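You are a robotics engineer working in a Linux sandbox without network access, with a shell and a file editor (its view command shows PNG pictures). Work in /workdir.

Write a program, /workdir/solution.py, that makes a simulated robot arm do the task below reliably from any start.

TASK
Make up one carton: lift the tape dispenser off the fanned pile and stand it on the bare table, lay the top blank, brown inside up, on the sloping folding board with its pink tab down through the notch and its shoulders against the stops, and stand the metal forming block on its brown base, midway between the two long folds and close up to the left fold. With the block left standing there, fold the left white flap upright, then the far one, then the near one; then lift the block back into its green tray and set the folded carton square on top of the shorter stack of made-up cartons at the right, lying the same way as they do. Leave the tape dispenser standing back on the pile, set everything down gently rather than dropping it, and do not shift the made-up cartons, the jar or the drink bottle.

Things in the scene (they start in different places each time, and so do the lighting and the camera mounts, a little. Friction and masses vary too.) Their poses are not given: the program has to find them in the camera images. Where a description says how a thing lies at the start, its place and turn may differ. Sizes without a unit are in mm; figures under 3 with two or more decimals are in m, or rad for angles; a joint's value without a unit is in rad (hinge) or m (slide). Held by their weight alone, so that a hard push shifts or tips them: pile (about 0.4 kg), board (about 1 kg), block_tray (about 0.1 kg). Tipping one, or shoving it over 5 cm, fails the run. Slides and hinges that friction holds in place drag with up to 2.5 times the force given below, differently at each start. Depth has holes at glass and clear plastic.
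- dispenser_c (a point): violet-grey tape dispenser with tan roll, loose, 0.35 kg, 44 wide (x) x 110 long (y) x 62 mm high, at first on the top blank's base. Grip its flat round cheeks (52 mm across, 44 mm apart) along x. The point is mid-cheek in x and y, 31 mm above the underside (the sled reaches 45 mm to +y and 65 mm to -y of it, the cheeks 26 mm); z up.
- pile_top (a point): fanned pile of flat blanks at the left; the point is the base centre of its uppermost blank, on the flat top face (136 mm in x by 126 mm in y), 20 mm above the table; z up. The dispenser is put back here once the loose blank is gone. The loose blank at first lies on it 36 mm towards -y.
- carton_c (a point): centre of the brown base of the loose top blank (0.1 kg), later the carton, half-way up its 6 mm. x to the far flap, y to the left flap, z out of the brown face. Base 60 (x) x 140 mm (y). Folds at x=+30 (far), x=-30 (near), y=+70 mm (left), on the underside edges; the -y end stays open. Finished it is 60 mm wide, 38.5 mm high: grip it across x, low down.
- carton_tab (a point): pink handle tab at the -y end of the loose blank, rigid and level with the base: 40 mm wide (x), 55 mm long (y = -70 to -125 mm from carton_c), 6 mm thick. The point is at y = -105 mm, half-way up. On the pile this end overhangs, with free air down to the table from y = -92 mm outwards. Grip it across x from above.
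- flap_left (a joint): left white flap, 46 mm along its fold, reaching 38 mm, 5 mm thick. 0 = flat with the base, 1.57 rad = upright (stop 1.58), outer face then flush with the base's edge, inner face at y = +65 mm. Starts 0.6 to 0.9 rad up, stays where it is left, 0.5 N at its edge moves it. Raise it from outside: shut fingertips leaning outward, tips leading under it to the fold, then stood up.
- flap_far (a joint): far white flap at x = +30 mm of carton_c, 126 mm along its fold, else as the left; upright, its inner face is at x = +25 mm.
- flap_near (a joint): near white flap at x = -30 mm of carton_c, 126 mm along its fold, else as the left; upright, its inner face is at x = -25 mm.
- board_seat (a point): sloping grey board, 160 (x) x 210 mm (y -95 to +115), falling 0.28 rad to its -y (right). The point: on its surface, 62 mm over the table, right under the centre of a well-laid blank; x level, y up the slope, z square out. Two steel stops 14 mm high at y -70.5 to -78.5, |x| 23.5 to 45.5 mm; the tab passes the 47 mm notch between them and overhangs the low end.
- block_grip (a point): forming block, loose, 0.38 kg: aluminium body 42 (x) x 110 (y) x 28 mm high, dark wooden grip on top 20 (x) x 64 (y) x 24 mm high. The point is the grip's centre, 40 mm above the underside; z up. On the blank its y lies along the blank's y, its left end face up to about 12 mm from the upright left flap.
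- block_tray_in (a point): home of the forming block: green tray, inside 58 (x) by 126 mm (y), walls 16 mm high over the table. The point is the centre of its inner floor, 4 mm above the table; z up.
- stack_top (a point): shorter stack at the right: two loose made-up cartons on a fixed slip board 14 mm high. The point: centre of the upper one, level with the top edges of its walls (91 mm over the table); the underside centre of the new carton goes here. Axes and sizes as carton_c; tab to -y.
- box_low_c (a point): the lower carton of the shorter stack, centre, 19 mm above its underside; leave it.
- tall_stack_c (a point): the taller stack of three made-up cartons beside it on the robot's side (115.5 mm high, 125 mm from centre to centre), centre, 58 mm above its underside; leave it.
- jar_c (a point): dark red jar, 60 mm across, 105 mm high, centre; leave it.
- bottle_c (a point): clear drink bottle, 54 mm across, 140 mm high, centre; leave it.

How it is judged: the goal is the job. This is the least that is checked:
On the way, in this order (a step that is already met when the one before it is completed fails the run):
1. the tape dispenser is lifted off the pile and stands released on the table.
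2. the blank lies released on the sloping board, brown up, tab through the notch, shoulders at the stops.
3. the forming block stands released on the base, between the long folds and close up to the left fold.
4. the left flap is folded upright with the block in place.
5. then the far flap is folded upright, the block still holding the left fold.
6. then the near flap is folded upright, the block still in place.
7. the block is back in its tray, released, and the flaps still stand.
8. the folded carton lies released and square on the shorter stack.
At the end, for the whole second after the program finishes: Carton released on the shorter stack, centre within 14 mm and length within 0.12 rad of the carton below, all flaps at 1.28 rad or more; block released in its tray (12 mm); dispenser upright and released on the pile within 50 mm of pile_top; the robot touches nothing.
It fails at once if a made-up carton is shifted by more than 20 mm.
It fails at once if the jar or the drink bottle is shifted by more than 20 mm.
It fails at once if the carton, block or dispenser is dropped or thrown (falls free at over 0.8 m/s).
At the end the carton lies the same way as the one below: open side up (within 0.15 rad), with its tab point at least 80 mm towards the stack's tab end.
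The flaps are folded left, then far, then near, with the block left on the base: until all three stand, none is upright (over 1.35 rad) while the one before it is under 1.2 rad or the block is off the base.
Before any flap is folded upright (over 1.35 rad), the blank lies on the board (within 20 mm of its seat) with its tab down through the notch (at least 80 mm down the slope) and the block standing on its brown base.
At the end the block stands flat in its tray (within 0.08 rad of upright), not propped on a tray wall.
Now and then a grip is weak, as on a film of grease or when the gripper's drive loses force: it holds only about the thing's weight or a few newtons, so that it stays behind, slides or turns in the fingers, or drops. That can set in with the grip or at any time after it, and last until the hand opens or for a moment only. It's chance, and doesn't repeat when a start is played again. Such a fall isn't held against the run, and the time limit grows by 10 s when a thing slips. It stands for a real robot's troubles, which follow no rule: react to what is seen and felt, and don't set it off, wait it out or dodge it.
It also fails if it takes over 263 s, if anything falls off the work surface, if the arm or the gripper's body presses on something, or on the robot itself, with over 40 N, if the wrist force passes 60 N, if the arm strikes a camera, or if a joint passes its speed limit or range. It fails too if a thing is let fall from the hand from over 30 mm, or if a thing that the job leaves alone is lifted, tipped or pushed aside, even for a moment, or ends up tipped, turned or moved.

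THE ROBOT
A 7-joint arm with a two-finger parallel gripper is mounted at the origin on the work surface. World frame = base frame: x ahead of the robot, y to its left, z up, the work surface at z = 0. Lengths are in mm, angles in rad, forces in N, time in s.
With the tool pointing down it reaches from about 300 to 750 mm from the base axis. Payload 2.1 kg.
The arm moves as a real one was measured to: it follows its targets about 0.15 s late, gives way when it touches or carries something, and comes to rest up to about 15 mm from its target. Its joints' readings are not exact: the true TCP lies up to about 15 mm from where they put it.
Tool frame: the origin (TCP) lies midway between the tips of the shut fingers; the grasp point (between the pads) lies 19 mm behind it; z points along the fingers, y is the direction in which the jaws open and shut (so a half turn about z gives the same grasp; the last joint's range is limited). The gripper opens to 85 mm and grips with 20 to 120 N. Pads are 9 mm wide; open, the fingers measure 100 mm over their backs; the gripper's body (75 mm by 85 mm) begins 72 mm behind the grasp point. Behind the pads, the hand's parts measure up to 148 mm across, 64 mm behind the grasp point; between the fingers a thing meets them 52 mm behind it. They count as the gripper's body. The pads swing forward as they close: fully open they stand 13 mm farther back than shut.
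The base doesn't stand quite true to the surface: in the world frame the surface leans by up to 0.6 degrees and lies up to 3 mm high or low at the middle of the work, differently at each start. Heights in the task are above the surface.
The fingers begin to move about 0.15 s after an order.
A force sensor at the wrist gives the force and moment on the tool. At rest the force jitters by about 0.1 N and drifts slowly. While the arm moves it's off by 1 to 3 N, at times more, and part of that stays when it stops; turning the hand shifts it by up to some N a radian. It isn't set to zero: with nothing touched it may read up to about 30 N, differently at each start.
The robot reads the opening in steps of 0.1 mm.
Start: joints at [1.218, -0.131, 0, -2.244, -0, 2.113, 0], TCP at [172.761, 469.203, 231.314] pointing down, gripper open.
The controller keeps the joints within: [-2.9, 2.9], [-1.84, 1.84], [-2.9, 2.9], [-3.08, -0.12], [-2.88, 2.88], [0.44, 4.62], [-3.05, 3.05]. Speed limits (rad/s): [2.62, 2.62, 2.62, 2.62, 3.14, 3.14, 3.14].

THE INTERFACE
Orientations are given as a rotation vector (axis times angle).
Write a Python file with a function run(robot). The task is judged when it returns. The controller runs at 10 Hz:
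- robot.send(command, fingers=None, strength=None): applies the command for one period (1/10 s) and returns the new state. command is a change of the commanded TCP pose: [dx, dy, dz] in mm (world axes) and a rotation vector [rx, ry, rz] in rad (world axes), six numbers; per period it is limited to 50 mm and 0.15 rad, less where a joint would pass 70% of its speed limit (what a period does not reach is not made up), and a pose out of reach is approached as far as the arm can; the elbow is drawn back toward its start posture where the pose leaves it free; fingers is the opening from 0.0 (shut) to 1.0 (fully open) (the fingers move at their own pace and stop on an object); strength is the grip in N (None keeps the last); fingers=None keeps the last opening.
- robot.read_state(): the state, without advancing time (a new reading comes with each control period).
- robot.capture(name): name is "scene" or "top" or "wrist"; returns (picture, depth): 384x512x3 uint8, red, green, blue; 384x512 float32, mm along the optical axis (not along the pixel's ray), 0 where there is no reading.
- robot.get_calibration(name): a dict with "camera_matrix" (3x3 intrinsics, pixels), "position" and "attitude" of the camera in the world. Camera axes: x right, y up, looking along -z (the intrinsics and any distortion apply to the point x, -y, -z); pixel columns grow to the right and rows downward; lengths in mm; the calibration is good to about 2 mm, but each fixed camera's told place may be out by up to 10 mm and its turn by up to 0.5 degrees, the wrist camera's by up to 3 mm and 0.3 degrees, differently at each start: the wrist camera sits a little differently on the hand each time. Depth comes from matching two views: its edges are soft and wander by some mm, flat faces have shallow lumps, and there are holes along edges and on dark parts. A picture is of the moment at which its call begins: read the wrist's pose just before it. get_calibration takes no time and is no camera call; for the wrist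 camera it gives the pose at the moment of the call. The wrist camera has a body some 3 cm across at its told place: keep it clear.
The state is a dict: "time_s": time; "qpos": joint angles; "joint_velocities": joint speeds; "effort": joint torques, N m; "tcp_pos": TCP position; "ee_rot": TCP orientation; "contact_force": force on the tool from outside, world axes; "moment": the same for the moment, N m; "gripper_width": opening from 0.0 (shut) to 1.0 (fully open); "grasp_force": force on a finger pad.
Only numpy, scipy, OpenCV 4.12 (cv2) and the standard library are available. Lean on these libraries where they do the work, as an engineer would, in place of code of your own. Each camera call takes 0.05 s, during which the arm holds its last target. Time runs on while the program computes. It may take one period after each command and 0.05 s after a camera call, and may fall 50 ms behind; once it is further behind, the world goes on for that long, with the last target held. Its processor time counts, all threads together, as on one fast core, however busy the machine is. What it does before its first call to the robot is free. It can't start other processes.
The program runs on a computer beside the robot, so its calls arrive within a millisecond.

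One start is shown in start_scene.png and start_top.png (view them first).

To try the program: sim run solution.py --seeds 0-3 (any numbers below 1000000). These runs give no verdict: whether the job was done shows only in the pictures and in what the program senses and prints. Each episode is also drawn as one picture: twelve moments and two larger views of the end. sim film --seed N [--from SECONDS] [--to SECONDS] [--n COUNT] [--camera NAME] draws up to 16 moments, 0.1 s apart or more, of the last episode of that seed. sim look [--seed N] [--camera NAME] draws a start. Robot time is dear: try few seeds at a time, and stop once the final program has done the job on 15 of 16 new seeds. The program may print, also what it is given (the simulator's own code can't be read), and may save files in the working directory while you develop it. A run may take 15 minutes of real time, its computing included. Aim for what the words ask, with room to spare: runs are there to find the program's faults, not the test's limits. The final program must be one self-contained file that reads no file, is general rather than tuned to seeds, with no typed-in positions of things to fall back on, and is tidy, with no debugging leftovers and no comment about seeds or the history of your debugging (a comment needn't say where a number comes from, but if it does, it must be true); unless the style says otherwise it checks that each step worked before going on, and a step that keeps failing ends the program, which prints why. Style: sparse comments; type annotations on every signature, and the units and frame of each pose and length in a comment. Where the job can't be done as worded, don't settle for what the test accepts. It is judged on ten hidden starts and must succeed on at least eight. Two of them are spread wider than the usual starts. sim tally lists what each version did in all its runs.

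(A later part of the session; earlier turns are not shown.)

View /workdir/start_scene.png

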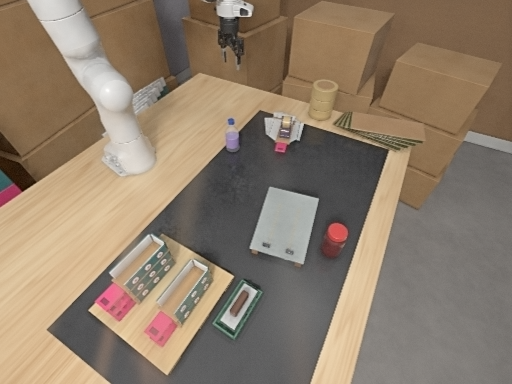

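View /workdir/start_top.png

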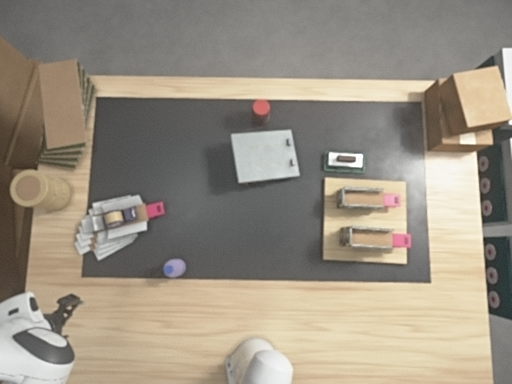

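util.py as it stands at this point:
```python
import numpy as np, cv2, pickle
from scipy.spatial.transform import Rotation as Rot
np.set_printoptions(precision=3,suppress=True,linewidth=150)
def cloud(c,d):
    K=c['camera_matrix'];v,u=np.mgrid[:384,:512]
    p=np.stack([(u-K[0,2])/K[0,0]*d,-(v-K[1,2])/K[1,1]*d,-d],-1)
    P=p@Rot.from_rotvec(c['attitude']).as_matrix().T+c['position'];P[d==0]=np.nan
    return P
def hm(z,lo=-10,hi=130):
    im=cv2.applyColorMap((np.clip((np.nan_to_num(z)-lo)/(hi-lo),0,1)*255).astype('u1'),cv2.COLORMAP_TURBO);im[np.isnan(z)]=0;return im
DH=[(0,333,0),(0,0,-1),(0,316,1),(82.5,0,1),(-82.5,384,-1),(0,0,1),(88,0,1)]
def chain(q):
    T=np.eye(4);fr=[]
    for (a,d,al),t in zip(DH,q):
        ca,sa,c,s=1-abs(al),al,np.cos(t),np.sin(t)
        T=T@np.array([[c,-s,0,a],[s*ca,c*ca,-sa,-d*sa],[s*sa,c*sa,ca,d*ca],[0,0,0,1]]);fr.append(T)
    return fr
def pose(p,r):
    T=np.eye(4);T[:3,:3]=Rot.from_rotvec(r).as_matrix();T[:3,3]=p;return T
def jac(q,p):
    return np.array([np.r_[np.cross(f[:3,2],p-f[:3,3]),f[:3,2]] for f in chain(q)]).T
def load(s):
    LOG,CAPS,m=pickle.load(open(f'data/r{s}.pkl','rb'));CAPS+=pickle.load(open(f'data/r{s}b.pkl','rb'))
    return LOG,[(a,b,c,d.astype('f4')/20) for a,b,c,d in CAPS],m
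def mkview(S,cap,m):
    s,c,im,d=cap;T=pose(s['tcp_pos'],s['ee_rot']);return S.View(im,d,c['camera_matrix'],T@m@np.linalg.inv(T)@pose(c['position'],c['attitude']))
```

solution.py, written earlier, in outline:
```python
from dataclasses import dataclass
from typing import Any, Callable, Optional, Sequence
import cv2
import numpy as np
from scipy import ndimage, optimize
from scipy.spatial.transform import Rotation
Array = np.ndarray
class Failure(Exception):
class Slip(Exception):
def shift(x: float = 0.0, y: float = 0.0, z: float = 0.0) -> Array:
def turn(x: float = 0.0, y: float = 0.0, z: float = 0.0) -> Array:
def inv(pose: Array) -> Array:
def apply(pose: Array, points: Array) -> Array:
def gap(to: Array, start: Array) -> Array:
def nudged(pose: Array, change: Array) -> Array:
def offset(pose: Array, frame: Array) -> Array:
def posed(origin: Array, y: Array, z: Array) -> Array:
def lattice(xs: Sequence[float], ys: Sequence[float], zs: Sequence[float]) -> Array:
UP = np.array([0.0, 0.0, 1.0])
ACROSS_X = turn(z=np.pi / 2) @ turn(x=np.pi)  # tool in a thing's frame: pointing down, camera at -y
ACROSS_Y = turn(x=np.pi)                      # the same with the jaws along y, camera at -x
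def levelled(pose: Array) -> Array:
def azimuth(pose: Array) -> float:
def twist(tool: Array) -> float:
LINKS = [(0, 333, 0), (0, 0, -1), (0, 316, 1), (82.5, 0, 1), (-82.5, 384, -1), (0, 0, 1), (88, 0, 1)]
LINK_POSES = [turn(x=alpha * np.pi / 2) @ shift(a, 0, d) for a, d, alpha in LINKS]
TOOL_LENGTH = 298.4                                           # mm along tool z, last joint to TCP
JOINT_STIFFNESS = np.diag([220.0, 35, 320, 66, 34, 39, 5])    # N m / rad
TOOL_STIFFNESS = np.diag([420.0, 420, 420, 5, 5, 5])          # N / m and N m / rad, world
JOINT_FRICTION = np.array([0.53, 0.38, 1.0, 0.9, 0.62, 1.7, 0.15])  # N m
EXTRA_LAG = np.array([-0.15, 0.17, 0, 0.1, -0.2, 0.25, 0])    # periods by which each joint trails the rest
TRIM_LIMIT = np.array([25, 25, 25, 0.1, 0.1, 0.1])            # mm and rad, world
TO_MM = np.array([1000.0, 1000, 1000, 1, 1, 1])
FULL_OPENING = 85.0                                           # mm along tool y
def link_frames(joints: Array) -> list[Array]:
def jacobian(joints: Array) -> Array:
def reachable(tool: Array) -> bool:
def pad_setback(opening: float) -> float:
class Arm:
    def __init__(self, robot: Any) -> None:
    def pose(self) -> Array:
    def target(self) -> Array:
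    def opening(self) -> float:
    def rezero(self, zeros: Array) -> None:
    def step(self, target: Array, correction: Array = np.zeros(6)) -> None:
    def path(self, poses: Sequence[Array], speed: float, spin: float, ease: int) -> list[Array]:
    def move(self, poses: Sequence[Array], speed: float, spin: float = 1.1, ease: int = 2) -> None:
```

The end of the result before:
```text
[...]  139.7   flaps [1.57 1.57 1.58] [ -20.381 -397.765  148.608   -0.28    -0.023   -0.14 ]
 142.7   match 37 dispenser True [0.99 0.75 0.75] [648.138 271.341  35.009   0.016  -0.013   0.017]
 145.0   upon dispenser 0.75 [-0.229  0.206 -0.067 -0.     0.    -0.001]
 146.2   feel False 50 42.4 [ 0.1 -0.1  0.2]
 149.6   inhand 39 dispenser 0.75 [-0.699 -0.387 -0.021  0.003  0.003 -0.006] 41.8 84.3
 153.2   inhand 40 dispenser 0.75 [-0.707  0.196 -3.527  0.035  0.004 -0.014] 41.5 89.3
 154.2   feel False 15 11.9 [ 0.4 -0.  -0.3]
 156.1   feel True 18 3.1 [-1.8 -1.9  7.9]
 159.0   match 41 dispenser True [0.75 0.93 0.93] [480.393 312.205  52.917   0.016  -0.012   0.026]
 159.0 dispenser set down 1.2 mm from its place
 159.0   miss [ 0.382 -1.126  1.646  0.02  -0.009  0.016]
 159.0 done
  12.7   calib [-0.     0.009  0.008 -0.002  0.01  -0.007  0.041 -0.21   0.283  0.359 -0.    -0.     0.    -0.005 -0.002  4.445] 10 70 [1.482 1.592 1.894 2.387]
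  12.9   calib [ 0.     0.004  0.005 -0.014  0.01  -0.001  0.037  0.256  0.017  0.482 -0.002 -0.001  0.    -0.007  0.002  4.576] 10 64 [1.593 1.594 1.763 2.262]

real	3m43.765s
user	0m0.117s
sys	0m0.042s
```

```bash
cd /workdir; grep -hE "inhand|feel True|miss|flaps|board True|False \[" data/r[46].txt; cat > t3.py <<'E'
from util import *
import solution as S
_,caps,m=load(3)
for k,sh,g in ((3,S.BOARD,pose([503.7,39,66.8],[.278,-.02,.125])),(6,S.BOARD,pose([506,39,68],[.278,-.02,.125])),(7,S.carton_shape([.75]*3),pose([486,268,28],[0,-.03,.056])),(2,S.dispenser_shape(),pose([488,284,63],[0,-.03,.056]))):
    v=mkview(S,caps[k],m);p,sc=S.fit(v,sh,g);o,vis=S.edge_offsets(v,sh.edges,p,4);print(k,sc);print(o[vis][::2].round(1))
    seen,_,n=v.sample(p,sh.faces[:,:3]);print(np.histogram(n,[-99,-2.5,2.5,10,999])[0])
E
python3 t3.py
```

```text
   4.4   match 3 board True [0.2  0.76 0.76] [452.313   4.178  71.565   0.274  -0.033  -0.084]
   8.8   match 5 board True [1.   0.71 0.71] [450.766  -2.365  69.626   0.265  -0.032  -0.099]
  11.0   match 6 board True [0.71 0.65 0.65] [453.258   2.51   72.313   0.272  -0.022  -0.075]
  19.6   inhand 10 dispenser 0.82 [-0.164  0.197 -0.314  0.003  0.003 -0.005] 41.9 83.5
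  24.1   inhand 11 dispenser 0.75 [-0.343  0.226 -0.305  0.002  0.005 -0.014] 41.9 83.4
  27.9   feel True 18 4.1 [-1.7 -1.5  6.8]
  30.9   miss [ 0.599  0.264  0.235  0.013 -0.013  0.009]
  32.4   flaps [0.73 0.84 0.9 ] [   8.7    287.291 -123.209   -0.278   -0.021   -0.16 ]
  38.2   inhand 15 carton 0.82 [-0.018 -0.191 -0.982 -0.054  0.003  0.023] 33.2 114.6
  43.5   inhand 16 carton 0.95 [-0.352 -0.853 -0.972 -0.05  -0.002  0.01 ] 33.2 114.7
  46.6   feel True 18 5.6 [-1.4 -0.9  4.1]
  50.6   miss [ 0.404 -0.766 -0.052  0.    -0.002 -0.005]
  50.6   flaps [0.73 0.83 0.91] [ 0.404 -1.266  2.948  0.    -0.002 -0.005]
  57.6   inhand 20 block 0.91 [ 0.595  0.077 -0.265  0.001  0.005 -0.008] 16.7 70.4
  62.3   inhand 21 block 0.94 [ 0.737 -0.076 -0.259 -0.002  0.006 -0.008] 16.7 70.4
  65.3   feel True 18 5.1 [-2.1 -1.6  7.1]
  68.2   miss [-0.548  0.078  0.028  0.001 -0.     0.008]
  79.7   flaps [1.58 0.83 0.92] [ 0.079 -1.074  2.861 -0.    -0.004 -0.001]
  90.5   flaps [1.57 1.56 0.9 ] [-2.302 -1.204  3.101 -0.001  0.001  0.018]
 100.9   flaps [1.56 1.56 1.59] [-0.651 -1.528  3.137 -0.    -0.008  0.001]
 108.7   inhand 28 block 0.93 [ 0.553 -0.462 -0.325  0.     0.005 -0.007] 16.7 70.3
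 114.1   inhand 29 block 0.93 [ 0.599 -0.309 -0.385  0.001  0.005 -0.009] 16.7 70.4
 118.3   feel True 18 4.7 [-0.9  0.1  7.1]
 121.2   miss [-1.304  0.763  0.148 -0.001  0.004  0.008]
 124.8   flaps [1.56 1.56 1.58] [-0.282 -0.917  3.004  0.001 -0.002  0.   ]
 129.9   inhand 34 carton 1.0 [ 0.064  0.656 -0.766  0.002  0.003 -0.   ] 57.1 43.9
 135.5   inhand 35 carton 0.98 [-0.051  0.685 -0.894  0.003  0.003  0.001] 57.1 43.9
 139.2   feel True 18 4.9 [-0.4  0.   2.9]
 142.2   miss [-0.687  0.386  0.02   0.     0.003  0.003]
 142.2   flaps [1.58 1.56 1.57] [ 126.467 -328.321  128.223   -0.277    0.017    0.125]
 150.7   inhand 39 dispenser 0.75 [-0.265 -0.192 -0.415  0.001  0.004  0.005] 41.9 83.5
 154.8   inhand 40 dispenser 0.75 [-0.427 -0.226 -0.274  0.003  0.006 -0.009] 41.9 83.5
 158.4   feel True 18 3.7 [-1.8 -2.2  6.8]
 161.4   miss [ 0.19  -1.094  0.766  0.014 -0.015  0.026]
   5.1   match 3 board True [0.59 0.56 0.6 ] [553.318 -57.189  74.018   0.272   0.008   0.181]
   9.0   match 5 board False [0.95 0.53 0.53] [553.318 -57.189  74.018   0.272   0.008   0.181]
  11.2   match 6 board True [0.53 0.56 0.55] [554.727 -56.639  75.991   0.271   0.019   0.168]
  19.7   inhand 10 dispenser 0.75 [-0.629  0.171 -0.66  -0.002  0.005 -0.008] 41.8 82.2
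  23.8   inhand 11 dispenser 0.75 [-0.571  0.251 -0.582  0.003  0.005 -0.014] 41.8 82.2
  26.4   feel True 18 3.1 [-0.8 -1.7  5.3]
  29.4   miss [ 0.638 -1.313  1.783  0.    -0.006 -0.011]
  31.1   flaps [0.62 0.9  0.87] [  70.044  272.459 -119.594   -0.282   -0.033   -0.233]
  38.2   inhand 15 carton 0.97 [-0.428 -0.62  -0.642 -0.048 -0.001  0.006] 33.0 114.6
  43.3   inhand 16 carton 0.98 [-0.365 -0.48  -0.695 -0.046  0.002  0.001] 33.0 114.7
  47.4   feel True 18 5.4 [-0.8 -0.4  3.7]
  51.4   miss [-0.081 -0.761 -0.453 -0.001  0.001 -0.003]
  51.4   flaps [0.61 0.91 0.86] [-0.081 -1.261  2.547 -0.001  0.001 -0.003]
  57.9   inhand 20 block 0.88 [ 0.312  0.354 -0.635  0.001  0.005 -0.013] 16.5 70.3
  62.3   inhand 21 block 0.87 [ 0.367  0.198 -0.532 -0.003  0.006 -0.015] 16.5 70.3
  65.4   feel True 18 5.4 [-1.8 -1.2  7.4]
  68.3   miss [-0.48  -0.419 -0.185 -0.002  0.001  0.012]
  79.3   flaps [1.6  0.88 0.88] [-0.54  -0.633  2.731  0.002 -0.006  0.001]
  90.7   flaps [1.59 1.57 0.87] [-2.724 -0.532  3.237 -0.003 -0.007  0.03 ]
 100.9   flaps [1.59 1.58 1.59] [-2.59  -0.598  3.123 -0.003 -0.011  0.029]
 108.6   inhand 28 block 0.9 [ 0.153  0.605 -0.975 -0.003  0.005 -0.004] 16.5 69.8
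 112.2   inhand 29 block 0.89 [ 0.367  0.507 -1.021 -0.002  0.006 -0.007] 16.5 69.8
 115.8   feel True 18 5.0 [-1.2  0.6  7.3]
 118.7   miss [-0.732  0.837  0.085  0.001  0.006  0.009]
 122.3   flaps [1.58 1.56 1.59] [-3.5   -0.303  2.504 -0.001 -0.002  0.029]
 127.1   inhand 34 carton 0.99 [ 0.144  0.473 -1.282  0.     0.    -0.003] 56.9 43.8
 131.0   inhand 35 carton 0.95 [ 0.049  0.463 -1.328  0.001  0.    -0.002] 56.9 43.9
 133.5   feel True 18 5.0 [-0.8  0.6  3. ]
 136.6   miss [ 0.16  -0.716 -0.106 -0.001 -0.002  0.003]
 136.6   flaps [1.59 1.57 1.58] [ -72.624 -289.333  116.831   -0.281   -0.013   -0.091]
 146.1   inhand 39 dispenser 0.75 [-0.407 -1.452 -1.04  -0.001  0.001  0.003] 41.8 84.2
 149.8   inhand 40 dispenser 0.75 [-0.422 -1.453 -1.084 -0.001  0.    -0.   ] 41.8 84.1
 153.3   feel True 18 4.5 [-1.4 -1.1  6.4]
 156.2   miss [ 0.561 -1.09   0.578  0.005 -0.005  0.014]
3 0.6962962962962963
[-1.4 -1.1 -1.  -0.3 -1.3 -1.7 -1.4 -2.2 -2.2 -1.8 -2.  -2.  -1.9 -1.8 -1.5 -2.8 -2.2 -0.2 -1.5 -2.5 -2.1 -2.4 -2.8 -2.3 -2.2 -3.8 -3.3 -3.8 -3.7
 -2.4 -0.5 -2.8 -2.2 -2.6 -2.2 -3.6 -2.8 -3.  -0.7 -2.8 -1.4 -0.9 -1.2 -0.3 -1.  -1.4 -1.7 -1.8 -1.5 -1.7 -1.6 -1.5 -1.4 -0.7 -1.1 -1.2 -0.8 -1.2
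 -0.9 -0.8 -1.  -0.2 -1.  -0.8 -0.7 -0.9 -0.7 -0.7 -1.3 -0.1 -0.9  0.7  1.4 -0.8 -0.1 -0.2 -0.5 -0.8 -0.3  0.5 -1.4 -1.2 -0.5 -0.   0.3 -0.6 -0.9
 -0.9 -0.3 -0.4 -0.6 -0.4 -0.5 -0.6 -0.   0.5 -0.  -0.5 -0.7 -0.3 -0.5 -0.1  0.4  0.1 -0.2  0.2  0.  -0.1 -0.1  0.   0.3  0.5 -1.9 -3.2 -3.6 -2.7
 -1.3 -2.3 -3.8 -3.2 -3.2 -2.6 -2.2 -3.7 -3.5 -3.  -1.8 -3.6 -3.1 -3.8 -2.  -3.2 -2.4 -2.3 -2.2]
[  0 303   0   3]
6 0.6148409893992933
[-0.5 -0.7 -0.4 -0.5 -0.7 -0.9 -0.4 -0.6 -0.9 -0.5 -0.7 -0.8 -1.3 -0.6 -0.5 -0.7 -1.3 -1.9 -1.7 -1.9 -0.5 -0.9 -1.3 -2.4 -1.8 -1.3 -1.2 -1.  -1.
 -1.4 -0.6 -2.6 -3.  -2.1 -2.4 -2.9 -1.2 -3.6 -3.8 -3.8 -1.8 -2.5 -3.6 -3.1 -3.1 -3.2 -3.  -2.4 -2.8 -2.7 -1.9 -1.9 -2.8 -2.8 -2.  -1.5 -1.8 -1.7
 -1.9 -2.4 -2.6 -2.4 -2.2 -2.3 -2.  -1.6 -1.5 -1.3 -1.4 -1.5 -1.5 -1.2 -1.1 -1.4 -2.5 -2.5  0.5 -2.  -1.7 -0.3 -1.4 -1.7 -1.2 -1.  -1.4 -1.   0.2
 -1.3 -2.  -1.7 -1.9 -2.3 -1.5 -1.1 -1.5 -1.4 -1.1 -0.9 -0.5 -0.1  0.  -0.2 -1.4 -1.  -0.   0.3 -0.9 -1.2 -0.8 -0.2 -0.2 -1.6 -1.3 -0.4 -1.7 -1.1
 -1.2 -2.5 -2.7 -2.  -2.  -2.2 -2.3 -2.5 -3.  -2.3 -2.  -2.5 -2.9 -3.1 -3.6 -2.3 -3.1 -1.2 -0.3 -2.7 -2.5 -2.3 -2.7 -2.6 -2.6 -2.6]
[  0 295  11   0]
7 0.5939849624060151
[ 0.7  0.9  0.9  0.9  1.   1.3  1.3  0.9  1.3  1.   1.4  3.3  3.4  3.   0.4  0.4  0.1  0.1  0.1  0.1 -0.1 -0.4 -0.2  0.   0.  -0.1  nan  nan -1.2
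  nan  nan  nan  nan  nan  nan  nan  nan -0.2 -0.4 -0.5 -0.2 -0.1 -0.1  nan  0.   nan  nan  nan  nan -0.3 -0.4 -1.5 -1.4  nan  nan  nan  nan  nan
 -0.8 -0.9  nan -1.   nan  nan  nan  nan  nan -3.8]
[  0 119  10 231]
2 0.8571428571428571
[ 0.2  0.3  0.5  0.6  0.4  0.5  0.4 -3.5 -2.7 -2.1 -2.8 -1.2 -0.9 -1.1  0.2  0.3  0.5  0.6  0.4  0.5  0.4 -3.5 -2.7 -2.1 -2.8 -1.2 -0.9 -1.1]
[  0 168   0   0]
```

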